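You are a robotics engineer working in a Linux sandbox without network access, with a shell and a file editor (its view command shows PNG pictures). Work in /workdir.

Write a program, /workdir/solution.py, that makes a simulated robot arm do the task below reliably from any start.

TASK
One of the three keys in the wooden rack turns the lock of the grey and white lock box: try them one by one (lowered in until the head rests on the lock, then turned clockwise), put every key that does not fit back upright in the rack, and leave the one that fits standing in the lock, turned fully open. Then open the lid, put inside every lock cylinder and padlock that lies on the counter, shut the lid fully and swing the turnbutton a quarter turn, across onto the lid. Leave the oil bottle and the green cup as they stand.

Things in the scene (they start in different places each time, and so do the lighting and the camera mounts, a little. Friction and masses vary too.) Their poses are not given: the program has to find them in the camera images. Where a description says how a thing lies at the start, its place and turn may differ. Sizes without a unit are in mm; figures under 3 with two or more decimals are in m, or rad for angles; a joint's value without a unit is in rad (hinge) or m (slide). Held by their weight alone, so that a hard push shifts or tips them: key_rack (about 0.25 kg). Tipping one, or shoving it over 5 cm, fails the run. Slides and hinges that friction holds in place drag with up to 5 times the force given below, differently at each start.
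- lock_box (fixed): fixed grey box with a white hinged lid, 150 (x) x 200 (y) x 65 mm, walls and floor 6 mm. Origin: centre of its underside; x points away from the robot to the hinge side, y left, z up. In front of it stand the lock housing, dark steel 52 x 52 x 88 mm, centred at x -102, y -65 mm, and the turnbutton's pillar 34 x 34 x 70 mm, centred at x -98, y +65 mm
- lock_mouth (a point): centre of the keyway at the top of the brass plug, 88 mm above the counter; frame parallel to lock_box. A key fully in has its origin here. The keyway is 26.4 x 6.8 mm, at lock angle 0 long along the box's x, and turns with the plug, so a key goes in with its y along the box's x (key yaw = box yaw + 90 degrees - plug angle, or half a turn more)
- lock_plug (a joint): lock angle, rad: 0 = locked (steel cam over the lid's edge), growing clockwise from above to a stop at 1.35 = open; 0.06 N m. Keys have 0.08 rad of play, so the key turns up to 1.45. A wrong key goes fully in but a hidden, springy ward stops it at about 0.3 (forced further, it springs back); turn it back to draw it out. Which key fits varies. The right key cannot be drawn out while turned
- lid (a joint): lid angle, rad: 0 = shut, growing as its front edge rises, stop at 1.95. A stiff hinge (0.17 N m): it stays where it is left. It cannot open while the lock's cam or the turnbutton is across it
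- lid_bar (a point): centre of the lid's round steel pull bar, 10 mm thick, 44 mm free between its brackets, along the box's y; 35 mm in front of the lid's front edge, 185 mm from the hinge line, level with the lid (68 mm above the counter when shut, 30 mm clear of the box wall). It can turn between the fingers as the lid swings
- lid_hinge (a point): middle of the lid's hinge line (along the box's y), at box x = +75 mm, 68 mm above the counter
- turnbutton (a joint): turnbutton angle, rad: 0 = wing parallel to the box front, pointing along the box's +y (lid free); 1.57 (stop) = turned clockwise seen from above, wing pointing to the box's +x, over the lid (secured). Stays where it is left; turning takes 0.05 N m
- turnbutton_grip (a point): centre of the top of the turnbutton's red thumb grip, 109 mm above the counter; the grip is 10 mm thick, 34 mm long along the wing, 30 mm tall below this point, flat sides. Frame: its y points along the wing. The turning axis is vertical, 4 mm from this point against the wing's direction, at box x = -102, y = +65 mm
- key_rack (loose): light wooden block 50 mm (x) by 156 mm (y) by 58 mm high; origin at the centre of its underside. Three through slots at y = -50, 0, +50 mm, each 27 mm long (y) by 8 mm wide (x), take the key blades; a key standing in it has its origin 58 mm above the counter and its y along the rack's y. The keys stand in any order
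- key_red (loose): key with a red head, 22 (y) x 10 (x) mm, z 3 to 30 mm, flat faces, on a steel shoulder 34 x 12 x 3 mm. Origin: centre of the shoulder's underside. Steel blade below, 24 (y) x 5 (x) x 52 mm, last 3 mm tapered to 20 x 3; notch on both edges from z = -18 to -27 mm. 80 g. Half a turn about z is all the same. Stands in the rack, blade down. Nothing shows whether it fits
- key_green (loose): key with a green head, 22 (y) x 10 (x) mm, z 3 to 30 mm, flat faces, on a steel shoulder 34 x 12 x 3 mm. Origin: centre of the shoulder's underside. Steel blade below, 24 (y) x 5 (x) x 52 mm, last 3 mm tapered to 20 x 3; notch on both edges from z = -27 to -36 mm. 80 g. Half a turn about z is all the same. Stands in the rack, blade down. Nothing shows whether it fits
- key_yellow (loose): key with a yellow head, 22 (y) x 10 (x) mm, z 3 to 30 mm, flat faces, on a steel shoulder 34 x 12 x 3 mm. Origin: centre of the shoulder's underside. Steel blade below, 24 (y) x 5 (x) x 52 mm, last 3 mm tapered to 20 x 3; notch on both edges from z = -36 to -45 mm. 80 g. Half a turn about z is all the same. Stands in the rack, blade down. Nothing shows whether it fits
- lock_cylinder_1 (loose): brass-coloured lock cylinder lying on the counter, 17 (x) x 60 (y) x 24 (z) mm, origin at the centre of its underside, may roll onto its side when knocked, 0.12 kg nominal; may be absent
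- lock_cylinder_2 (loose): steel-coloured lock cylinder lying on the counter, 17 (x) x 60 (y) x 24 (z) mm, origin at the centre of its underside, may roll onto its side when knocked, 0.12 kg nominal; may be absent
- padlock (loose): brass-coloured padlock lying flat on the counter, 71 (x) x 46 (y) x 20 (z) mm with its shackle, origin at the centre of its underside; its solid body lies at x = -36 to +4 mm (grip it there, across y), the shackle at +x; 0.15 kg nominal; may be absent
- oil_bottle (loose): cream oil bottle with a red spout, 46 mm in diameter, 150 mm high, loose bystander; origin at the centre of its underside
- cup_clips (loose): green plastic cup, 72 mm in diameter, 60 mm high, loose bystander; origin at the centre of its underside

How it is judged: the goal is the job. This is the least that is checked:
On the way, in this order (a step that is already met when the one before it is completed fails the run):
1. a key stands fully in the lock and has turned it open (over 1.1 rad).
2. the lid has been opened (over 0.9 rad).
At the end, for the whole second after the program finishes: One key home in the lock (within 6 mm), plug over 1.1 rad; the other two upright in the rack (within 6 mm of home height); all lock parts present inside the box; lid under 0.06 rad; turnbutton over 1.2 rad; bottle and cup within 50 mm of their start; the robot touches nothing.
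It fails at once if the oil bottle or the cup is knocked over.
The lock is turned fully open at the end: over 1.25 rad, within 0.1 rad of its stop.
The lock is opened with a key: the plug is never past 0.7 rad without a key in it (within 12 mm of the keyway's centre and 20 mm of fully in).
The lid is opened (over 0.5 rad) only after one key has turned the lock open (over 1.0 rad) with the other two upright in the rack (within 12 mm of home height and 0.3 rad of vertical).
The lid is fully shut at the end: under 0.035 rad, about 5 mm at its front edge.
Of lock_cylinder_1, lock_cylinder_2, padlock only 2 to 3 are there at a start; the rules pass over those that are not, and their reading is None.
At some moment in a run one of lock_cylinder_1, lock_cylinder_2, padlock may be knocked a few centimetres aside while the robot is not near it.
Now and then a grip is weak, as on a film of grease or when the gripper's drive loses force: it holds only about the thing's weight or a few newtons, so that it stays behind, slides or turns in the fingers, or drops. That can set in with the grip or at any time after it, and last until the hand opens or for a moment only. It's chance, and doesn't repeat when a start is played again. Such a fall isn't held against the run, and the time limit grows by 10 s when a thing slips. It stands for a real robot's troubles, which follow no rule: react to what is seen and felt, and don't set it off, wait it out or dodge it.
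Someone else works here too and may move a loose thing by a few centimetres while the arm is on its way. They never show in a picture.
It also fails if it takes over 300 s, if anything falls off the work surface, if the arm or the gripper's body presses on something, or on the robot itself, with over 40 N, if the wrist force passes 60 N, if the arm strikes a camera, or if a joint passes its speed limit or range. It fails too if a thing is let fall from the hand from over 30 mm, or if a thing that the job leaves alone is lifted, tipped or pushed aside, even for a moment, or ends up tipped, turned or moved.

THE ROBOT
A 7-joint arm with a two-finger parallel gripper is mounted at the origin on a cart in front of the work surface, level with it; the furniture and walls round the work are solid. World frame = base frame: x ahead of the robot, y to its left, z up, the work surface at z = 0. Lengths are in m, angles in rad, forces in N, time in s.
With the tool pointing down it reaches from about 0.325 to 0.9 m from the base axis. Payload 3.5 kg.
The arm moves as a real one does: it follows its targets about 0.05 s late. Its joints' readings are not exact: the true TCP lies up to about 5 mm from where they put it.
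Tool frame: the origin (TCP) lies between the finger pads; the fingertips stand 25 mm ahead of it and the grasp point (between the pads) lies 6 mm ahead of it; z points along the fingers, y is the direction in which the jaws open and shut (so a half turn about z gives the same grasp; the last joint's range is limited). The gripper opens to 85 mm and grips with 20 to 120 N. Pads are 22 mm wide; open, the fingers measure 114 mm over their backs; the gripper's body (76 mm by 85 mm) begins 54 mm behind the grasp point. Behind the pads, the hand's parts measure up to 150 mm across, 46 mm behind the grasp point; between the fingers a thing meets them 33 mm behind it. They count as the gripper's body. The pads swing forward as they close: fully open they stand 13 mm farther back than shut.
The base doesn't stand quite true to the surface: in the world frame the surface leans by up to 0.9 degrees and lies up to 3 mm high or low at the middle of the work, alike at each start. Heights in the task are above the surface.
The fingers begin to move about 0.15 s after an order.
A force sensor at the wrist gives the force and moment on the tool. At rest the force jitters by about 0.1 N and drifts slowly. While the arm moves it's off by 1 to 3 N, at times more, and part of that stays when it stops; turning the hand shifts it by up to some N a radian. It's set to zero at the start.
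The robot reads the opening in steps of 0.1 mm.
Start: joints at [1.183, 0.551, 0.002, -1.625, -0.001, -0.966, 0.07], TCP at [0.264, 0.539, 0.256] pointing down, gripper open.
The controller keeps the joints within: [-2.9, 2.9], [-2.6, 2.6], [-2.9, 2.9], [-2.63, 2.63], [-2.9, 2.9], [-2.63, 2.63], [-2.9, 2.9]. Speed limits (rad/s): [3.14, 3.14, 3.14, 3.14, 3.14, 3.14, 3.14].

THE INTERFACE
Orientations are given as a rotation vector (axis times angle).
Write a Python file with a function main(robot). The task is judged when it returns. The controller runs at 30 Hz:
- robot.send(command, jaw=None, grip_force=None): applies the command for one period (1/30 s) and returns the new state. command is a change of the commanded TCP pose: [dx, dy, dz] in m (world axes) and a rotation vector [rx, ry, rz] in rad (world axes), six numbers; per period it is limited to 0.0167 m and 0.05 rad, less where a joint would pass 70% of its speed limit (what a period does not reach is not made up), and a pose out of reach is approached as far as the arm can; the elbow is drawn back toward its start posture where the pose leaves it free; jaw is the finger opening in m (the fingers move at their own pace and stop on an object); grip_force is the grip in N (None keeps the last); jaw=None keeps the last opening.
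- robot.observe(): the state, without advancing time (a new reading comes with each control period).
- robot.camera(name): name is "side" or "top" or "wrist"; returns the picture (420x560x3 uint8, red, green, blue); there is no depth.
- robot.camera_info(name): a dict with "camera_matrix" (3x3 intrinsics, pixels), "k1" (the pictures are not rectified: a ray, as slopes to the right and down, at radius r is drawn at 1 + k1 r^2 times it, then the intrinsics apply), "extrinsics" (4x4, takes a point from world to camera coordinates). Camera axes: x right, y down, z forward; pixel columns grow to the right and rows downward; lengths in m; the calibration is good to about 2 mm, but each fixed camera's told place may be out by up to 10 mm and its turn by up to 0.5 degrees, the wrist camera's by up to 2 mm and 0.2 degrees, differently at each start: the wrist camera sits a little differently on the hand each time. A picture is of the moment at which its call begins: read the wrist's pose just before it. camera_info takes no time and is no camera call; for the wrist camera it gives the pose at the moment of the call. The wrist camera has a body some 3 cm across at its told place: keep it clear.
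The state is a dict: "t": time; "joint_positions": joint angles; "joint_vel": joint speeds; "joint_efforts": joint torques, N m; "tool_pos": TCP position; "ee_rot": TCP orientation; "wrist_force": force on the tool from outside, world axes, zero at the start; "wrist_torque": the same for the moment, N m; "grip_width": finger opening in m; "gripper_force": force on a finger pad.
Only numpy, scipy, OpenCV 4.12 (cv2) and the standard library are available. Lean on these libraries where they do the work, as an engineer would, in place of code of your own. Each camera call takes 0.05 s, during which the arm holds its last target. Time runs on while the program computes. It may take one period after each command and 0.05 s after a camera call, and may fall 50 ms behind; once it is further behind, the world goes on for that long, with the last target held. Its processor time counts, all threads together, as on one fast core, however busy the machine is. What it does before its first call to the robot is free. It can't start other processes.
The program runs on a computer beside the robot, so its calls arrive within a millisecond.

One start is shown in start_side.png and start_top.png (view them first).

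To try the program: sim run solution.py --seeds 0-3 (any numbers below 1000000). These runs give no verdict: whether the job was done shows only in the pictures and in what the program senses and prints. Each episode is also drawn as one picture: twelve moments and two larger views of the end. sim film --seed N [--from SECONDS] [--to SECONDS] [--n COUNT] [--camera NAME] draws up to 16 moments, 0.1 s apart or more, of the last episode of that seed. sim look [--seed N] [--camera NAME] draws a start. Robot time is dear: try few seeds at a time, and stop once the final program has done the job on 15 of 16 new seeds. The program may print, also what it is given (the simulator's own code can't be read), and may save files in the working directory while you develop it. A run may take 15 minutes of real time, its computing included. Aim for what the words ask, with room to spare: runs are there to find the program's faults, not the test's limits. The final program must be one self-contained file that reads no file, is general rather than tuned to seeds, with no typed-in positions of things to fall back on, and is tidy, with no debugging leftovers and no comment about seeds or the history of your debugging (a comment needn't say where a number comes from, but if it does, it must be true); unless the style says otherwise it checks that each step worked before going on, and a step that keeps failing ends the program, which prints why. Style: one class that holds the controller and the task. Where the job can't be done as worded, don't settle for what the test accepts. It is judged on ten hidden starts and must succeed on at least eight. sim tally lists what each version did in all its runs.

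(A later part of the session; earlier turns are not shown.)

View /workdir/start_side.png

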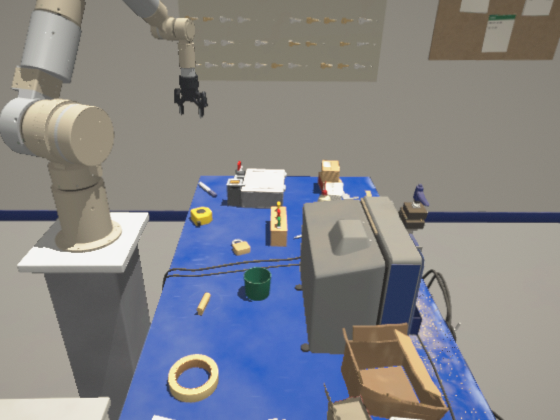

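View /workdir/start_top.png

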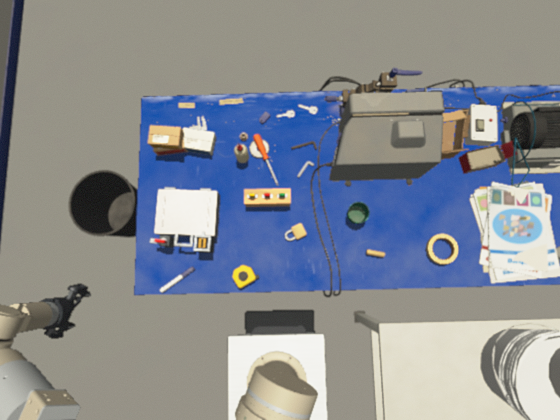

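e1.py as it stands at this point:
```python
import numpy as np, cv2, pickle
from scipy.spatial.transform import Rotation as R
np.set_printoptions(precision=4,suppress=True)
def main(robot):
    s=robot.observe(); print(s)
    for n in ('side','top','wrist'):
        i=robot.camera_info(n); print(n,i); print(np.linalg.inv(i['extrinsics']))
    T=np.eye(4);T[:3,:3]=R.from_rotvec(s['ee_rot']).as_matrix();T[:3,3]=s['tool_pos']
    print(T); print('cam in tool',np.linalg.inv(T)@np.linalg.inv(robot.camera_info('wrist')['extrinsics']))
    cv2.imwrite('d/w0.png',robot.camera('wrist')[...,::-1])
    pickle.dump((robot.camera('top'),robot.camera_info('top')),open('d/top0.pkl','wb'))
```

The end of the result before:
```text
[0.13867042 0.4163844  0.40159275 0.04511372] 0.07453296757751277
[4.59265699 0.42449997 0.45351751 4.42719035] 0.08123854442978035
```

```bash
cd /workdir; cat > vis.py <<'E'
from collections import namedtuple

import cv2
import numpy as np
from scipy.optimize import least_squares
from scipy.spatial.transform import Rotation

# ---------------------------------------------------------------- geometry

View = namedtuple("View", "image matrix k1 rot eye")    # rot: world to camera; eye: its place
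UP = np.array([0.0, 0.0, 1.0])


def make_view(image, info):
    ext = np.asarray(info["extrinsics"])
    return View(image, np.asarray(info["camera_matrix"]), info["k1"], ext[:3, :3], -ext[:3, :3].T @ ext[:3, 3])


def wrap(angle, period=2 * np.pi):
    return (angle + period / 2) % period - period / 2


def heading(yaw):
    return np.array([np.cos(yaw), np.sin(yaw), 0.0])


def place(pose, points):
    """World coordinates of points given in the upright frame pose = (x, y, z, yaw)."""
    return np.asarray(points, float) @ np.array([heading(pose[3]), heading(pose[3] + np.pi / 2), UP]) + pose[:3]


def local(pose, points):
    return (np.asarray(points, float) - pose[:3]) @ np.array([heading(pose[3]), heading(pose[3] + np.pi / 2), UP]).T


def corners(x, y, size_x, size_y, z0, z1):
    return np.array([[x + i * size_x / 2, y + j * size_y / 2, z] for i in (-1, 1) for j in (-1, 1) for z in (z0, z1)])


def project(view, points):
    cam = (points - view.eye) @ view.rot.T
    slope = cam[..., :2] / np.maximum(cam[..., 2:], 1e-3)
    slope = slope * (1 + view.k1 * np.minimum((slope ** 2).sum(-1, keepdims=True), 4.0))
    return slope * np.diag(view.matrix)[:2] + view.matrix[:2, 2]


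def colours(view, points):
    """Colours seen at a 2-D array of world points; black outside the picture."""
    pixels = project(view, points).astype(np.float32)
    return cv2.remap(view.image, pixels, None, cv2.INTER_LINEAR).astype(np.float32)


def plane(centre, half_x, half_y, step):
    """A level grid of world points; rows run along x, columns along y."""
    x, y = np.meshgrid(np.arange(-half_x, half_x, step), np.arange(-half_y, half_y, step), indexing="ij")
    return np.dstack([x, y, np.zeros_like(x)]) + centre


def paint_out(view, solids):
    """The view with convex solids (arrays of world points) painted in the counter's blue."""
    image = view.image.copy()
    for solid in solids:
        cv2.fillConvexPoly(image, cv2.convexHull(np.rint(project(view, solid)).astype(np.int32)), (50, 80, 190))
    return view._replace(image=image)


# ---------------------------------------------------------------- colour classes, each from 0 to 1

def ramp(value, low, high):
    return np.clip((value - low) / (high - low), 0, 1)


def warmth(rgb):
    return (rgb[..., 0] - rgb[..., 2]) / (rgb[..., 0] + rgb[..., 2] + 20)


def is_thing(rgb):
    """Anything but the blue counter."""
    return ramp(warmth(rgb), -0.26, -0.08)


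def is_warm(rgb):
    """Wood and brass."""
    return ramp(warmth(rgb), 0.06, 0.16) * ramp(rgb[..., 0], 50, 90)


def is_pale(rgb):
    """Bright steel and white paint."""
    return is_thing(rgb) * (1 - ramp(warmth(rgb), 0.08, 0.14)) * ramp(rgb.min(-1), 80, 120)


def is_white(rgb):
    return is_pale(rgb) * ramp(rgb.min(-1), 100, 230)


def is_vivid(rgb):
    """The strong red, green and yellow of the key heads."""
    top = rgb[..., :2].max(-1)
    return ramp(1 - rgb.min(-1) / (top + 1), 0.62, 0.76) * ramp(top - rgb[..., 2], 20, 45)


def is_red(rgb):
    return ramp((rgb[..., 0] - rgb[..., 1:].max(-1)) / (rgb[..., 0] + 20), 0.3, 0.55)


# ---------------------------------------------------------------- finding things

def match_pattern(view, grid, pattern, yaws):
    """Best (x, y, yaw, score) on the grid for a pattern of (colour class, weight, x, y, size x, size y)."""
    step = grid[1, 0, 0] - grid[0, 0, 0]
    rgb = colours(view, grid)
    layers = {kind: kind(rgb).astype(np.float32) for kind, *_ in pattern}
    n = int(max(np.hypot(abs(x) + a / 2, abs(y) + b / 2) for _, _, x, y, a, b in pattern) / step) + 1
    offsets = plane(np.array([0.5, 0.5, 0]) * step, (n + 0.5) * step, (n + 0.5) * step, step)[:2 * n + 1, :2 * n + 1]
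    best = (0, 0, 0, -np.inf)
    for yaw in yaws:
        own = local([0, 0, 0, yaw], offsets)
        kernels = dict.fromkeys(layers, 0)
        for kind, weight, x, y, a, b in pattern:
            inside = ramp(a / 2 - abs(own[..., 0] - x), -step / 2, step / 2) \
                * ramp(b / 2 - abs(own[..., 1] - y), -step / 2, step / 2)
            kernels[kind] = kernels[kind] + weight * inside / inside.sum()
        score = sum(cv2.filter2D(layers[k], -1, kernels[k], borderType=cv2.BORDER_CONSTANT) for k in layers)
        cell = np.unravel_index(score.argmax(), score.shape)
        if score[cell] > best[3]:
            best = (*grid[cell][:2], yaw, float(score[cell]))
    return best


def framed(kind, x, y, a, b, margin):
    """Pattern that scores 1 for a rectangle of a colour class with a margin free of it."""
    ratio = a * b / ((a + 2 * margin) * (b + 2 * margin) - a * b)
    return [(kind, 1 + ratio, x, y, a, b), (kind, -1 - ratio, x, y, a + 2 * margin, b + 2 * margin)]


def outline(block, eye):
    """Points and outward normals of a block's outline as seen from eye, all in the block's frame."""
    x, y, size_x, size_y, z0, z1 = block
    points, normals = [], []
    for normal, depth, length in (([1, 0, 0], size_x, size_y), ([-1, 0, 0], size_x, size_y),
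                                  ([0, 1, 0], size_y, size_x), ([0, -1, 0], size_y, size_x)):
        normal = np.array(normal, float)
        middle = np.array([x, y, z1]) + normal * depth / 2
        if (eye - middle) @ normal > 0:
            middle[2] = z0
        along = np.linspace(-0.42, 0.42, 16) * length
        points.append(middle + np.outer(along, np.cross(UP, normal)))
        normals.append(np.tile(normal, (len(along), 1)))
    return np.vstack(points), np.vstack(normals)


def find_edges(view, kind, points, normals, reach):
    """Where the colour class ends near each outline point: (found, offset along the normal)."""
    step = 0.0003
    offsets = np.arange(-reach - 0.002, reach + 0.002, step)
    rays = points[:, None] + normals[:, None] * offsets[:, None]
    kernel = np.r_[np.ones(6), 0, -np.ones(6)] / 6
    drop = cv2.filter2D(kind(colours(view, rays)).astype(np.float32), -1, kernel[None], borderType=cv2.BORDER_REPLICATE)
    peak = (drop * (1 - 0.2 * np.abs(offsets) / reach)).argmax(1)
    strength = drop[np.arange(len(points)), peak]
    weight = np.maximum(drop - strength[:, None] / 2, 0) * (np.abs(offsets - offsets[peak, None]) < 0.002) + 1e-9
    pixels = project(view, rays[:, [0, -1]])
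    seen = ((pixels > 2) & (pixels < np.array(view.image.shape[1::-1]) - 3)).all((1, 2))
    return seen & (strength > 0.5), weight @ offsets / weight.sum(1)


def fit_blocks(views, blocks, pose, slack, mounts=None):
    """Refine an upright pose so that the outlines of (colour class, block) meet the edges in the views.

    slack is how far each of x, y, z, yaw may be out. With mounts (the hand's rotation in each view)
    the camera's offset across the hand is solved too. Returns the pose, that offset and the share
    of the outline that was found in place.
    """
    start = np.r_[pose, 0, 0]
    slack = np.r_[slack, [0.003 if mounts else 1e-6] * 2]
    mounts = mounts or [np.eye(3)] * len(views)
    guess = start.copy()
    for reach in (0.012, 0.006, 0.003, 0.002):
        rows, total = [], 0
        for view, mount in zip(views, mounts):
            shifted = view._replace(eye=view.eye + mount[:, :2] @ guess[4:])
            for kind, block in blocks:
                own, own_normals = outline(block, local(guess, shifted.eye))
                points, normals = place(guess, own), place([0, 0, 0, guess[3]], own_normals)
                found, offset = find_edges(shifted, kind, points, normals, reach)
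                # The edge lies in a plane through the eye; the outline point belongs in that plane.
                across = np.cross(points + normals * offset[:, None] - shifted.eye, np.cross(UP, normals))
                across /= np.linalg.norm(across, axis=1, keepdims=True)
                rows.append(np.c_[own, across, across @ view.eye, across @ mount[:, :2]][found])
                total += len(own)
        rows = np.vstack(rows)

        def misfit(p):
            gap = (place(p, rows[:, :3]) * rows[:, 3:6]).sum(1) - rows[:, 6] - rows[:, 7:] @ p[4:]
            return np.r_[gap, 0.0005 * (p - start) / slack]

        guess = least_squares(misfit, guess, loss="cauchy", f_scale=reach / 5, x_scale=slack, max_nfev=15).x
    return guess[:4], guess[4:], np.sum(np.abs(misfit(guess)[:-6]) < 0.001) / total


def blobs(mask, grid, neck):
    """(centre, yaw of the long side, length, width, fill) of each blob, after cutting necks thinner than neck."""
    step = grid[1, 0, 0] - grid[0, 0, 0]
    size = 2 * int(neck / step / 2) + 1
    mask = cv2.morphologyEx(mask.astype(np.uint8), cv2.MORPH_OPEN, cv2.getStructuringElement(cv2.MORPH_ELLIPSE, (size, size)))
    found = []
    for contour in cv2.findContours(mask, cv2.RETR_EXTERNAL, cv2.CHAIN_APPROX_SIMPLE)[0]:
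        (col, row), (a, b), degrees = cv2.minAreaRect(contour)
        yaw = np.pi / 2 - np.radians(degrees) if a > b else -np.radians(degrees)
        found.append((grid[0, 0] + np.array([row, col, 0]) * step, yaw, (max(a, b) + 1) * step, (min(a, b) + 1) * step,
                      cv2.contourArea(contour) / max(a * b, 1)))
    return found

LID_BLOCK=(0,0,.150,.200,.065,.071)
HOUSING_BLOCK=(-.102,-.065,.052,.052,0.0,.088)
RACK_BLOCK=(0,0,.05,.156,0,.058)
BOX_PATTERN = framed(is_white, 0, 0, 0.150, 0.200, 0.015) + [(is_warm, 0.4, -0.102, -0.065, 0.034, 0.022), (is_red, 0.6, -0.106, 0.072, 0.024, 0.04)]
RACK_PATTERN = framed(is_warm, 0, 0, 0.050, 0.156, 0.012)
E
cat > t1.py <<'E'
exec(open('vis.py').read())
import pickle,glob,time
np.set_printoptions(precision=4,suppress=True,linewidth=200)
out=[]
for f in sorted(glob.glob('d/top_*.pkl'))+['d/top0.pkl']:
    d=pickle.load(open(f,'rb')); v=make_view(*(d['top'] if isinstance(d,dict) else d)); t=time.process_time()
    b=match_pattern(v,plane([.58,0,.071],.28,.6,.005),BOX_PATTERN,np.arange(-.7,.71,.07))
    box=np.array([b[0],b[1],0,b[2]])
    r=match_pattern(v,plane([.55,0,.058],.25,.5,.004),RACK_PATTERN,np.arange(-1.57,1.57,.08))
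    rack=np.array([r[0],r[1],0,r[2]])
    print(np.array(b),np.array(r),time.process_time()-t)
    v2=paint_out(v,[place(box,corners(-.027,0,.215,.215,0,.11)),place(rack,corners(0,0,.056,.162,0,.06))])
    g=plane([.55,0,.015],.27,.65,.002); rgb=colours(v2,g)
    im=rgb.astype('u1')
    for k,c in((is_warm,(255,0,0)),(is_pale,(0,255,0))):
        for p,yaw,l,w,fill in blobs(k(rgb)>.5,g,.010):
            if .035<l<.08 and np.hypot(*p[:2])<.85:
                print('    ',k.__name__,p[:2],np.array([yaw,l,w,fill]),rgb[int((p[0]-g[0,0,0])/.002),int((p[1]-g[0,0,1])/.002)])
                q=place([*p,yaw],corners(0,0,l,w,0,0)[[0,2,6,4]]); q=((q-g[0,0])/.002)[:,[1,0]].astype('i4'); cv2.polylines(im,[q],True,c)
    out.append(im[::-1,::-1,::-1])
cv2.imwrite('m.png',np.vstack([np.hstack(out[i:i+3]) for i in range(0,21,3)]))
L,S=pickle.load(open('d/e2.pkl','rb'))
V={n:make_view(im,i) for n,im,i,s in S}; M={n:Rotation.from_rotvec(s['ee_rot']).as_matrix() for n,im,i,s in S}
for ns in (['b1'],['b2'],['b3'],['b4'],['b1','b2','b3','b4'],['b1','b2','b3']):
    t=time.process_time()
    print(ns,fit_blocks([V[n] for n in ns],[(is_thing,LID_BLOCK),(is_thing,HOUSING_BLOCK)],box,[.02,.02,.01,.1],[M[n] for n in ns] if len(ns)>1 else None),time.process_time()-t)
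for ns in (['r1'],['r2'],['p1'],['r1','r2','p1']):
    print(ns,fit_blocks([V[n] for n in ns],[(is_warm,RACK_BLOCK)],rack,[.02,.02,.01,.1]))
E
python3 t1.py
```

View /workdir/m.png

```text
[ 0.525   0.27   -0.21    1.3594] [ 0.636   0.06   -0.29    0.7119] 0.19493581999999987
     is_warm [0.792 0.142] [-0.      0.054   0.046   0.7762] [170. 152. 118.]
     is_warm [ 0.4136 -0.0793] [1.4056 0.0618 0.0188 0.8192] [233. 192. 118.]
     is_warm [0.3381 0.1102] [-1.0637  0.0752  0.0688  0.8427] [109.  99.  88.]
     is_pale [0.7703 0.068 ] [-0.4182  0.0355  0.0225  0.649 ] [232. 218. 185.]
     is_pale [ 0.7043 -0.1068] [-0.9012  0.076   0.0279  0.4605] [182. 168. 158.]
     is_pale [ 0.541 -0.269] [-1.5708  0.04    0.028   0.6579] [124. 137. 108.]
     is_pale [ 0.336 -0.322] [-1.5708  0.062   0.022   0.905 ] [239. 233. 208.]
     is_pale [0.282 0.168] [-1.5708  0.07    0.006   0.9265] [129. 137. 140.]
     is_pale [0.282 0.011] [-1.5708  0.04    0.006   0.8684] [128. 136. 141.]
[ 0.565   0.31   -0.21    1.3656] [ 0.612   0.036  -0.21    0.7444] 0.18897308999999995
     is_warm [0.793 0.164] [0.    0.052 0.05  0.77 ] [199. 181. 141.]
     is_warm [0.7896 0.0398] [0.4636 0.0798 0.036  0.6897] [246. 128.  52.]
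     is_warm [ 0.4836 -0.4112] [0.4636 0.0467 0.0449 0.9021] [235. 204. 126.]
     is_warm [ 0.3888 -0.3165] [0.2783 0.0627 0.0182 0.8272] [239. 207. 126.]
     is_warm [0.3518 0.1115] [-1.0714  0.0748  0.0676  0.8557] [106.  98.  85.]
     is_pale [0.784 0.071] [0.4636 0.0673 0.0306 0.7363] [229. 220. 193.]
     is_pale [ 0.7164 -0.1041] [-0.9209  0.0748  0.0277  0.4527] [177. 172. 171.]
     is_pale [ 0.5538 -0.2814] [1.1999 0.0528 0.0336 0.6501] [115. 136. 103.]
     is_pale [ 0.4664 -0.3778] [0.4636 0.0405 0.0324 0.5181] [ 69.  98. 166.]
[0.585  0.21   0.14   1.4092] [ 0.572  -0.04   -0.13    0.7152] 0.1869981599999999
     is_warm [0.77   0.1667] [0.4182 0.066  0.0434 0.8008] [229. 215. 162.]
     is_warm [0.5851 0.5643] [-0.4266  0.0407  0.0369  0.4258] [107. 100.  83.]
     is_warm [ 0.4858 -0.3589] [1.3258 0.0651 0.0195 0.8228] [231. 191. 112.]
     is_warm [0.3414 0.1166] [-1.0517  0.0762  0.0685  0.8391] [103.  94.  80.]
     is_pale [ 0.7915 -0.2438] [-0.3588  0.0373  0.0137  0.5705] [158. 147. 125.]
     is_pale [ 0.7338 -0.3458] [1.0427 0.0459 0.025  0.4766] [157. 148. 126.]
     is_pale [ 0.743 -0.239] [0.     0.06   0.044  0.4516] [159. 148. 125.]
     is_pale [ 0.7071 -0.0999] [-0.8961  0.0757  0.0276  0.4566] [194. 182. 166.]
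     is_pale [ 0.5089 -0.007 ] [1.5084 0.0685 0.023  0.8208] [241. 233. 206.]
[ 0.575   0.26   -0.07    1.3759] [0.572  0.012  0.19   0.7419] 0.19152405000000017
     is_warm [0.7893 0.1267] [0.3805 0.0651 0.0417 0.7732] [226. 216. 169.]
     is_warm [ 0.4845 -0.0369] [-1.4382  0.0616  0.0185  0.8266] [244. 224. 138.]
     is_warm [ 0.4756 -0.3258] [0.3218 0.0482 0.0456 0.8666] [242. 223. 142.]
     is_warm [0.342  0.0964] [-1.0304  0.074   0.0682  0.8531] [114. 105.  92.]
     is_pale [0.7965 0.0084] [0.2783 0.0388 0.0152 0.7086] [241. 235. 213.]
     is_pale [0.7778 0.0551] [0.4825 0.0674 0.032  0.7201] [241. 236. 220.]
     is_pale [ 0.7098 -0.1212] [-0.8761  0.0732  0.0253  0.469 ] [192. 187. 193.]
     is_pale [ 0.572 -0.268] [-1.5708  0.05    0.05    0.7422] [124. 153. 117.]
     is_pale [ 0.488  -0.3615] [0.2985 0.0405 0.0308 0.4954] [ 51.  86. 163.]
[ 0.575   0.265  -0.21    1.3541] [ 0.512   0.02   -0.21    0.7749] 0.1912741600000003
     is_warm [0.7817 0.1067] [0.1194 0.074  0.0438 0.7084] [166. 153. 123.]
     is_warm [0.4155 0.0395] [-0.7378  0.048   0.0445  0.8681] [227. 193. 122.]
     is_warm [ 0.362 -0.304] [0.     0.062  0.018  0.8688] [230. 194. 121.]
     is_warm [0.3354 0.1034] [-1.0517  0.0739  0.0687  0.8595] [100.  93.  82.]
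     is_pale [0.771 0.064] [0.4636 0.0646 0.0315 0.711 ] [224. 214. 191.]
     is_pale [ 0.7018 -0.1122] [-0.8761  0.0747  0.0266  0.4598] [146. 142. 144.]
     is_pale [0.4405 0.0666] [-0.6747  0.0401  0.0323  0.5058] [ 47.  63. 108.]
     is_pale [0.3555 0.2883] [-0.9828  0.0353  0.0114  0.7392] [130. 123. 144.]
[ 0.545  0.23  -0.07   1.302] [0.608  0.016  0.03   0.7261] 0.18906705899999965
     is_warm [0.8023 0.1371] [-1.4056  0.0388  0.0306  0.6531] [140.  56.  68.]
     is_warm [0.7885 0.031 ] [0.4124 0.0777 0.0311 0.7194] [235. 137.  83.]
     is_warm [ 0.5052 -0.3862] [-0.588   0.063   0.0164  0.8409] [235. 215. 143.]
     is_warm [ 0.414 -0.392] [0.     0.046  0.042  0.9023] [233. 213. 145.]
     is_warm [0.3466 0.1005] [-1.0637  0.0727  0.0673  0.8602] [112. 107. 101.]
     is_pale [0.8023 0.0149] [0.2985 0.0386 0.0163 0.7123] [227. 225. 214.]
     is_pale [0.7783 0.1307] [-1.3521  0.0476  0.0215  0.5667] [158. 148. 129.]
     is_pale [0.7836 0.0605] [0.4809 0.0683 0.0329 0.725 ] [233. 230. 220.]
     is_pale [0.734 0.01 ] [0.4049 0.0398 0.012  0.7526] [196. 196. 203.]
     is_pale [ 0.7168 -0.1155] [-0.8961  0.0748  0.0276  0.4249] [188. 183. 189.]
     is_pale [ 0.6026 -0.3046] [0.245  0.0486 0.0481 0.7456] [114. 142. 121.]
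     is_pale [0.4966 0.0019] [-1.2723  0.0658  0.0232  0.8333] [235. 232. 228.]
     is_pale [ 0.4122 -0.3544] [0.0666 0.04   0.0355 0.4766] [ 74. 105. 186.]
[ 0.565   0.305  -0.21    1.3412] [ 0.604  -0.052  -0.29    0.7228] 0.19160125999999966
     is_warm [0.7903 0.0319] [0.3672 0.0724 0.0337 0.7202] [246. 129.  56.]
     is_warm [0.752 0.172] [0.4636 0.0646 0.0431 0.7764] [223. 208. 164.]
     is_warm [0.4768 0.0539] [-0.5404  0.048   0.0445  0.884 ] [236. 209. 131.]
     is_warm [ 0.3887 -0.3593] [-0.8885  0.0648  0.0179  0.8211] [240. 212. 131.]
     is_warm [0.3539 0.106 ] [-1.0714  0.0754  0.0682  0.852 ] [105.  98.  85.]
     is_pale [0.7886 0.0618] [0.4636 0.0655 0.0315 0.7245] [233. 225. 205.]
     is_pale [ 0.7208 -0.1135] [-0.8961  0.0748  0.0276  0.4485] [192. 186. 182.]
     is_pale [ 0.5461 -0.3952] [0.245  0.051  0.0423 0.724 ] [111. 136. 106.]
     is_pale [ 0.5213 -0.3034] [0.661  0.0673 0.0238 0.8666] [242. 237. 223.]
     is_pale [0.4962 0.086 ] [-0.5281  0.041   0.0341  0.4982] [ 71.  99. 169.]
[ 0.55   0.28  -0.07   1.331] [0.472 0.052 0.11  0.81 ] 0.19355518000000016
     is_warm [0.7535 0.1351] [0.245  0.0626 0.0394 0.7454] [241. 233. 192.]
     is_warm [0.5476 0.0831] [1.3734 0.062  0.0181 0.8165] [244. 228. 142.]
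     is_warm [0.3415 0.1074] [-1.0637  0.0745  0.0669  0.8457] [117. 108.  94.]
     is_pale [0.7923 0.0179] [0.2985 0.0393 0.0157 0.7244] [236. 231. 215.]
     is_pale [0.7738 0.0634] [0.4636 0.0673 0.0315 0.743 ] [242. 240. 224.]
     is_pale [ 0.7039 -0.1104] [-0.9012  0.0748  0.0279  0.4439] [186. 184. 195.]
     is_pale [ 0.585 -0.25 ] [0.     0.052  0.05   0.8125] [127. 159. 120.]
     is_pale [ 0.4041 -0.3444] [-1.3734  0.0679  0.0232  0.844 ] [244. 246. 241.]
     is_pale [ 0.282 -0.083] [-1.5708  0.04    0.006   0.9211] [142. 147. 153.]
[ 0.56    0.28   -0.14    1.3417] [ 0.564   0.02   -0.05    0.7564] 0.19286815999999973
     is_warm [0.7875 0.1592] [0.3805 0.0666 0.0432 0.75  ] [240. 231. 183.]
     is_warm [ 0.4723 -0.3802] [-1.3258  0.0646  0.018   0.8246] [245. 232. 141.]
     is_warm [0.3483 0.104 ] [-1.0637  0.0747  0.0671  0.852 ] [121. 110.  95.]
     is_pale [0.7987 0.0138] [0.2915 0.0388 0.0162 0.6905] [236. 228. 201.]
     is_pale [0.7817 0.0611] [0.4825 0.0674 0.0319 0.7231] [243. 239. 220.]
     is_pale [ 0.7124 -0.1141] [-0.9209  0.0748  0.0277  0.4634] [196. 192. 197.]
     is_pale [ 0.549 -0.28 ] [0.     0.052  0.046  0.7955] [128. 158. 117.]
     is_pale [ 0.5544 -0.4438] [0.4636 0.0655 0.0235 0.8979] [244. 245. 241.]
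[ 0.575   0.32   -0.14    1.3696] [ 0.508   0.1    -0.21    0.8446] 0.19166870000000014
     is_warm [0.7891 0.1095] [0.1651 0.0625 0.0421 0.7821] [224. 210. 168.]
     is_warm [0.789  0.0349] [0.3588 0.0753 0.0338 0.7143] [241. 132.  56.]
     is_warm [ 0.5247 -0.3831] [-1.3045  0.0637  0.0178  0.8125] [238. 206. 127.]
     is_warm [ 0.4432 -0.0919] [-0.5404  0.048   0.0425  0.887 ] [238. 213. 133.]
     is_warm [0.3499 0.1034] [-1.0517  0.0734  0.0672  0.8599] [105.  97.  85.]
     is_pale [0.787 0.065] [0.4636 0.0655 0.0315 0.7437] [232. 225. 206.]
     is_pale [ 0.719  -0.1114] [-0.8961  0.0748  0.0279  0.4367] [196. 190. 180.]
     is_pale [ 0.5892 -0.2655] [0.1419 0.0504 0.0473 0.7264] [111. 139. 107.]
     is_pale [ 0.4624 -0.0605] [-0.5281  0.0403  0.0334  0.4859] [ 64.  97. 175.]
     is_pale [ 0.43  -0.356] [0.7854 0.0671 0.0218 0.9348] [241. 238. 228.]
[ 0.6    0.235 -0.14   1.325] [ 0.62   -0.048   0.03    0.7261] 0.19512500999999993
     is_warm [0.807 0.147] [-1.5708  0.04    0.024   0.7871] [105.  99.  79.]
     is_warm [0.7877 0.0398] [0.3588 0.0771 0.0327 0.7161] [244. 136.  58.]
     is_warm [0.4637 0.0265] [-1.2036  0.0477  0.0426  0.8881] [240. 218. 139.]
     is_warm [ 0.3879 -0.3727] [0.3218 0.0608 0.0184 0.8437] [239. 214. 133.]
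     is_warm [0.3496 0.1126] [-1.0769  0.0735  0.0674  0.8535] [107. 100.  88.]
     is_pale [0.8022 0.022 ] [0.2915 0.038  0.0156 0.7023] [220. 210. 193.]
     is_pale [0.7847 0.0682] [0.4795 0.0665 0.0312 0.7545] [236. 230. 215.]
     is_pale [ 0.7157 -0.1075] [-0.9012  0.0732  0.0263  0.4483] [181. 180. 188.]
     is_pale [ 0.5738 -0.2724] [1.1071 0.053  0.0485 0.754 ] [112. 142. 111.]
     is_pale [0.4988 0.0391] [-1.2723  0.0407  0.0327  0.5048] [ 74. 104. 181.]
     is_pale [ 0.414 -0.284] [0.     0.066  0.022  0.9016] [243. 241. 234.]
[0.535  0.275  0.     1.3436] [ 0.62   0.064 -0.29   0.751] 0.19518824000000023
     is_warm [0.7894 0.0246] [0.4366 0.0787 0.0345 0.6873] [246. 129.  56.]
     is_warm [0.7486 0.1018] [0.4636 0.0601 0.0422 0.7718] [224. 211. 169.]
     is_warm [ 0.4467 -0.0906] [-1.0304  0.0627  0.0171  0.8404] [239. 209. 132.]
     is_warm [ 0.4343 -0.3617] [-0.1974  0.0479  0.0436  0.8899] [238. 212. 137.]
     is_warm [0.3471 0.0961] [-1.0304  0.0744  0.0679  0.8544] [104.  96.  86.]
     is_pale [0.7835 0.0546] [0.4825 0.0683 0.0312 0.7367] [229. 221. 203.]
     is_pale [ 0.7167 -0.1215] [-0.9012  0.0745  0.0279  0.4417] [184. 180. 183.]
     is_pale [ 0.577 -0.263] [0.7854 0.0529 0.0473 0.7266] [113. 139. 109.]
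     is_pale [ 0.5231 -0.3597] [-0.8761  0.0691  0.0225  0.8411] [238. 232. 218.]
     is_pale [ 0.441 -0.327] [0.     0.04   0.036  0.5201] [ 73. 100. 170.]
[0.565 0.215 0.07  1.318] [0.624  0.     0.11   0.6903] 0.18887393999999968
     is_warm [0.7779 0.1293] [0.3588 0.0659 0.0448 0.7825] [237. 227. 174.]
     is_warm [ 0.521  -0.0044] [1.2925 0.049  0.0438 0.8646] [241. 229. 140.]
     is_warm [0.3478 0.1003] [-1.0517  0.0752  0.068   0.8515] [122. 108.  90.]
     is_warm [ 0.336 -0.407] [0.     0.062  0.02   0.8574] [244. 231. 137.]
     is_pale [0.8015 0.0105] [0.3218 0.0368 0.0146 0.7364] [238. 231. 199.]
     is_pale [0.7805 0.0567] [0.4993 0.0598 0.0317 0.7228] [242. 240. 217.]
     is_pale [ 0.7153 -0.1179] [-0.8961  0.076   0.0279  0.4721] [231. 214. 188.]
     is_pale [ 0.5921 -0.2677] [0.3588 0.0544 0.0469 0.7468] [128. 155. 112.]
     is_pale [ 0.5564 -0.0146] [1.2723 0.0411 0.0316 0.5329] [ 71. 104. 184.]
[0.58   0.255  0.07   1.3558] [ 0.616  -0.048  -0.13    0.6715] 0.19629564000000022
     is_warm [0.7942 0.0336] [0.4636 0.0664 0.0315 0.7197] [243. 136.  54.]
     is_warm [0.7596 0.1668] [0.4636 0.0646 0.0414 0.7825] [207. 190. 149.]
     is_warm [ 0.4543 -0.0292] [1.3045 0.048  0.0439 0.8771] [242. 220. 138.]
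     is_warm [0.359 0.109] [-1.0304  0.074   0.0692  0.8517] [113. 104.  92.]
     is_pale [0.793 0.065] [0.4636 0.0601 0.0315 0.7308] [242. 238. 221.]
     is_pale [ 0.7264 -0.11  ] [-0.9012  0.0748  0.0266  0.4685] [211. 202. 191.]
     is_pale [ 0.5997 -0.2613] [-1.3734  0.0491  0.0416  0.7326] [131. 153. 116.]
     is_pale [ 0.5188 -0.3543] [-0.4424  0.0683  0.0226  0.8548] [246. 244. 233.]
     is_pale [ 0.4906 -0.0384] [1.3258 0.0413 0.0335 0.5328] [ 72. 102. 177.]
[ 0.55    0.31   -0.14    1.2994] [0.556  0.068  0.11   0.7602] 0.19055264999999988
     is_warm [0.792 0.167] [0.     0.054  0.048  0.7759] [214. 197. 156.]
     is_warm [ 0.3435 -0.3292] [1.4181 0.0501 0.0431 0.8699] [229. 193. 123.]
     is_warm [0.3485 0.1086] [-1.0584  0.0753  0.0682  0.8405] [103.  94.  87.]
     is_pale [0.7798 0.0654] [0.4636 0.0619 0.0315 0.7293] [218. 203. 178.]
     is_pale [ 0.7137 -0.1085] [-0.9012  0.0748  0.0275  0.4474] [168. 163. 172.]
     is_pale [0.441 0.066] [0.     0.068  0.022  0.9606] [241. 233. 216.]
     is_pale [ 0.378 -0.335] [-1.5708  0.04    0.034   0.5444] [ 72.  94. 154.]
[ 0.585   0.305  -0.21    1.2977] [0.508  0.04   0.19   0.7717] 0.18968489000000055
     is_warm [0.7912 0.1755] [-0.3805  0.0351  0.0265  0.743 ] [166.  67.  77.]
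     is_warm [0.7884 0.0392] [0.4049 0.0776 0.0312 0.7203] [241. 153.  88.]
     is_warm [ 0.4459 -0.3369] [1.0304 0.0627 0.0178 0.8226] [240. 225. 148.]
     is_warm [ 0.4446 -0.037 ] [0.2606 0.0472 0.0421 0.8699] [240. 231. 157.]
     is_warm [0.3472 0.1096] [-1.0517  0.0744  0.0677  0.84  ] [125. 118. 109.]
     is_pale [0.8003 0.0226] [0.2915 0.0424 0.0168 0.691 ] [242. 242. 226.]
     is_pale [0.7828 0.0684] [0.4636 0.07   0.0324 0.7363] [241. 239. 226.]
     is_pale [0.7588 0.1597] [-1.3854  0.0448  0.0307  0.5679] [124. 117. 107.]
     is_pale [0.7321 0.0178] [0.3588 0.0437 0.0118 0.7714] [195. 199. 207.]
     is_pale [ 0.7147 -0.1072] [-0.8761  0.0745  0.0266  0.4547] [208. 205. 211.]
     is_pale [ 0.6872 -0.0005] [0.3805 0.0417 0.012  0.7629] [207. 209. 211.]
     is_pale [ 0.589 -0.279] [0.     0.052  0.048  0.7696] [126. 157. 129.]
     is_pale [ 0.454  -0.0725] [0.2985 0.0411 0.0339 0.4695] [ 74. 107. 190.]
     is_pale [ 0.4037 -0.4381] [-0.1419  0.0671  0.0238  0.8343] [242. 242. 237.]
[ 0.57    0.345  -0.21    1.3101] [ 0.484   0.     -0.29    0.8433] 0.19500532999999987
     is_warm [0.7902 0.0464] [0.3218 0.0709 0.0343 0.7097] [244. 127.  64.]
     is_warm [0.765 0.146] [-0.      0.048   0.042   0.7848] [172. 154. 126.]
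     is_warm [ 0.5566 -0.0613] [-0.9505  0.0624  0.0173  0.8388] [236. 206. 129.]
     is_warm [ 0.5047 -0.2912] [-1.4995  0.0497  0.0423  0.8894] [235. 203. 128.]
     is_warm [0.3548 0.115 ] [-1.0427  0.0734  0.0682  0.8522] [104.  96.  90.]
     is_pale [0.7884 0.0752] [0.4636 0.0646 0.0306 0.74  ] [221. 212. 187.]
     is_pale [0.7399 0.0251] [0.4049 0.0354 0.012  0.7571] [202. 193. 186.]
     is_pale [ 0.7213 -0.0996] [-0.8803  0.0732  0.0268  0.4507] [186. 178. 172.]
     is_pale [0.6959 0.0071] [0.3948 0.0569 0.0128 0.7574] [194. 191. 192.]
     is_pale [ 0.5932 -0.2349] [0.9995 0.052  0.0305 0.6378] [111. 135. 104.]
     is_pale [ 0.4674 -0.2936] [-1.4995  0.0408  0.0333  0.5202] [ 81. 101. 161.]
[0.58   0.245  0.14   1.3445] [0.548  0.032  0.19   0.7042] 0.19065028000000073
     is_warm [0.793 0.142] [0.    0.052 0.05  0.78 ] [212. 194. 151.]
     is_warm [ 0.5043 -0.4869] [-1.0122  0.0514  0.0431  0.8959] [239. 211. 132.]
     is_warm [0.4689 0.0107] [-0.3029  0.0627  0.0187  0.836 ] [244. 215. 132.]
     is_warm [0.3457 0.1132] [-1.0304  0.0757  0.0699  0.8342] [104.  95.  84.]
     is_pale [0.7762 0.0736] [0.4636 0.0592 0.0315 0.6818] [223. 211. 184.]
     is_pale [ 0.7142 -0.1017] [-0.8803  0.0745  0.0281  0.4498] [205. 195. 189.]
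     is_pale [ 0.5352 -0.4668] [-0.9828  0.0414  0.0331  0.5019] [ 63.  95. 166.]
     is_pale [ 0.3392 -0.4061] [1.3258 0.0685 0.0238 0.8521] [246. 241. 226.]
[ 0.55    0.295  -0.14    1.3381] [0.664  0.048  0.11   0.6404] 0.19341702000000005
     is_warm [0.7933 0.0356] [0.4266 0.0689 0.0313 0.7187] [243. 126.  70.]
     is_warm [0.7702 0.1396] [0.4636 0.0467 0.0405 0.7965] [146. 122. 105.]
     is_warm [ 0.5224 -0.2854] [1.3258 0.0626 0.017  0.8292] [231. 199. 129.]
     is_warm [ 0.4609 -0.3471] [1.1442 0.0483 0.0435 0.885 ] [231. 201. 133.]
     is_warm [0.3565 0.1106] [-1.0637  0.0741  0.0679  0.8555] [105.  98.  92.]
     is_pale [0.7914 0.0669] [0.4845 0.0631 0.0319 0.7345] [223. 216. 197.]
     is_pale [0.7359 0.0142] [0.3709 0.0563 0.0125 0.7823] [206. 198. 190.]
     is_pale [ 0.7249 -0.1083] [-0.8961  0.076   0.0267  0.4445] [163. 161. 170.]
     is_pale [ 0.5904 -0.2842] [1.212  0.0507 0.0315 0.7033] [115. 136. 112.]
     is_pale [ 0.4944 -0.3632] [1.0427 0.0407 0.0309 0.4783] [ 48.  80. 153.]
     is_pale [ 0.499 -0.023] [0.1651 0.0687 0.0227 0.8332] [239. 234. 222.]
[ 0.565   0.27   -0.21    1.3113] [ 0.5     0.036  -0.13    0.8222] 0.1855746199999997
     is_warm [0.7915 0.0365] [0.3218 0.0684 0.0349 0.706 ] [244. 125.  52.]
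     is_warm [0.7862 0.1466] [0.4636 0.0673 0.0422 0.7686] [192. 177. 138.]
     is_warm [ 0.5718 -0.0912] [-0.1974  0.0632  0.0193  0.8163] [230. 194. 118.]
     is_warm [ 0.4123 -0.4001] [-0.3218  0.0482  0.0463  0.8865] [232. 200. 124.]
     is_warm [0.3555 0.1077] [-1.0769  0.0756  0.0691  0.8536] [102.  95.  83.]
     is_pale [0.7916 0.0668] [0.4636 0.061  0.0306 0.7031] [237. 229. 207.]
     is_pale [ 0.7243 -0.1108] [-0.9012  0.076   0.0279  0.4501] [171. 163. 155.]
     is_pale [ 0.4    -0.4355] [-0.2985  0.0408  0.032   0.5359] [ 95. 112. 164.]
[ 0.565   0.305  -0.21    1.3409] [ 0.604  -0.052  -0.29    0.7235] 0.18561061000000034
     is_warm [0.7904 0.0317] [0.3672 0.0724 0.0342 0.7123] [246. 129.  56.]
     is_warm [0.752 0.172] [0.4636 0.0646 0.0431 0.7811] [223. 208. 164.]
     is_warm [0.4768 0.0539] [-0.5404  0.048   0.0445  0.886 ] [236. 208. 132.]
     is_warm [ 0.3887 -0.3593] [-0.8885  0.0648  0.0179  0.8251] [241. 214. 132.]
     is_warm [0.3539 0.106 ] [-1.0714  0.0754  0.0682  0.8528] [105.  97.  85.]
     is_pale [0.789 0.062] [0.4636 0.0646 0.0315 0.7186] [233. 226. 206.]
     is_pale [ 0.7208 -0.1135] [-0.8961  0.0748  0.0276  0.4485] [193. 186. 181.]
     is_pale [ 0.5476 -0.3962] [0.4636 0.0512 0.0431 0.7391] [112. 138. 107.]
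     is_pale [ 0.5213 -0.3037] [0.666  0.0676 0.0236 0.8722] [242. 237. 222.]
     is_pale [0.4965 0.086 ] [-0.5517  0.0412  0.0337  0.4911] [ 70.  97. 167.]
['b1'] (array([ 0.5529,  0.3049, -0.005 , -0.1915]), array([0., 0.]), np.float64(0.6328125)) 0.015197920000000309
['b2'] (array([ 0.5529,  0.3055, -0.0049, -0.1941]), array([ 0., -0.]), np.float64(0.53125)) 0.013057879999999855
['b3'] (array([ 0.5597,  0.3131,  0.0173, -0.1899]), array([ 0., -0.]), np.float64(0.4453125)) 0.011253200000000518
['b4'] (array([ 0.558 ,  0.3034, -0.0058, -0.1946]), array([0., 0.]), np.float64(0.421875)) 0.012416480000000618
['b1', 'b2', 'b3', 'b4'] (array([ 0.5549,  0.3044, -0.0052, -0.1941]), array([0.0021, 0.0004]), np.float64(0.466796875)) 0.031739850000000125
['b1', 'b2', 'b3'] (array([ 0.5546,  0.3045, -0.0047, -0.1937]), array([0.0017, 0.0003]), np.float64(0.4947916666666667)) 0.025002039999999504
['r1'] (array([ 0.5945, -0.0518,  0.0006, -0.2846]), array([ 0., -0.]), np.float64(1.0))
['r2'] (array([ 0.595 , -0.0515,  0.001 , -0.2845]), array([ 0., -0.]), np.float64(0.953125))
['p1'] (array([ 0.6005, -0.0593, -0.022 , -0.279 ]), array([0., 0.]), np.float64(0.53125))
['r1', 'r2', 'p1'] (array([ 0.5948, -0.0517,  0.0009, -0.2828]), array([ 0., -0.]), np.float64(0.8177083333333334))
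```

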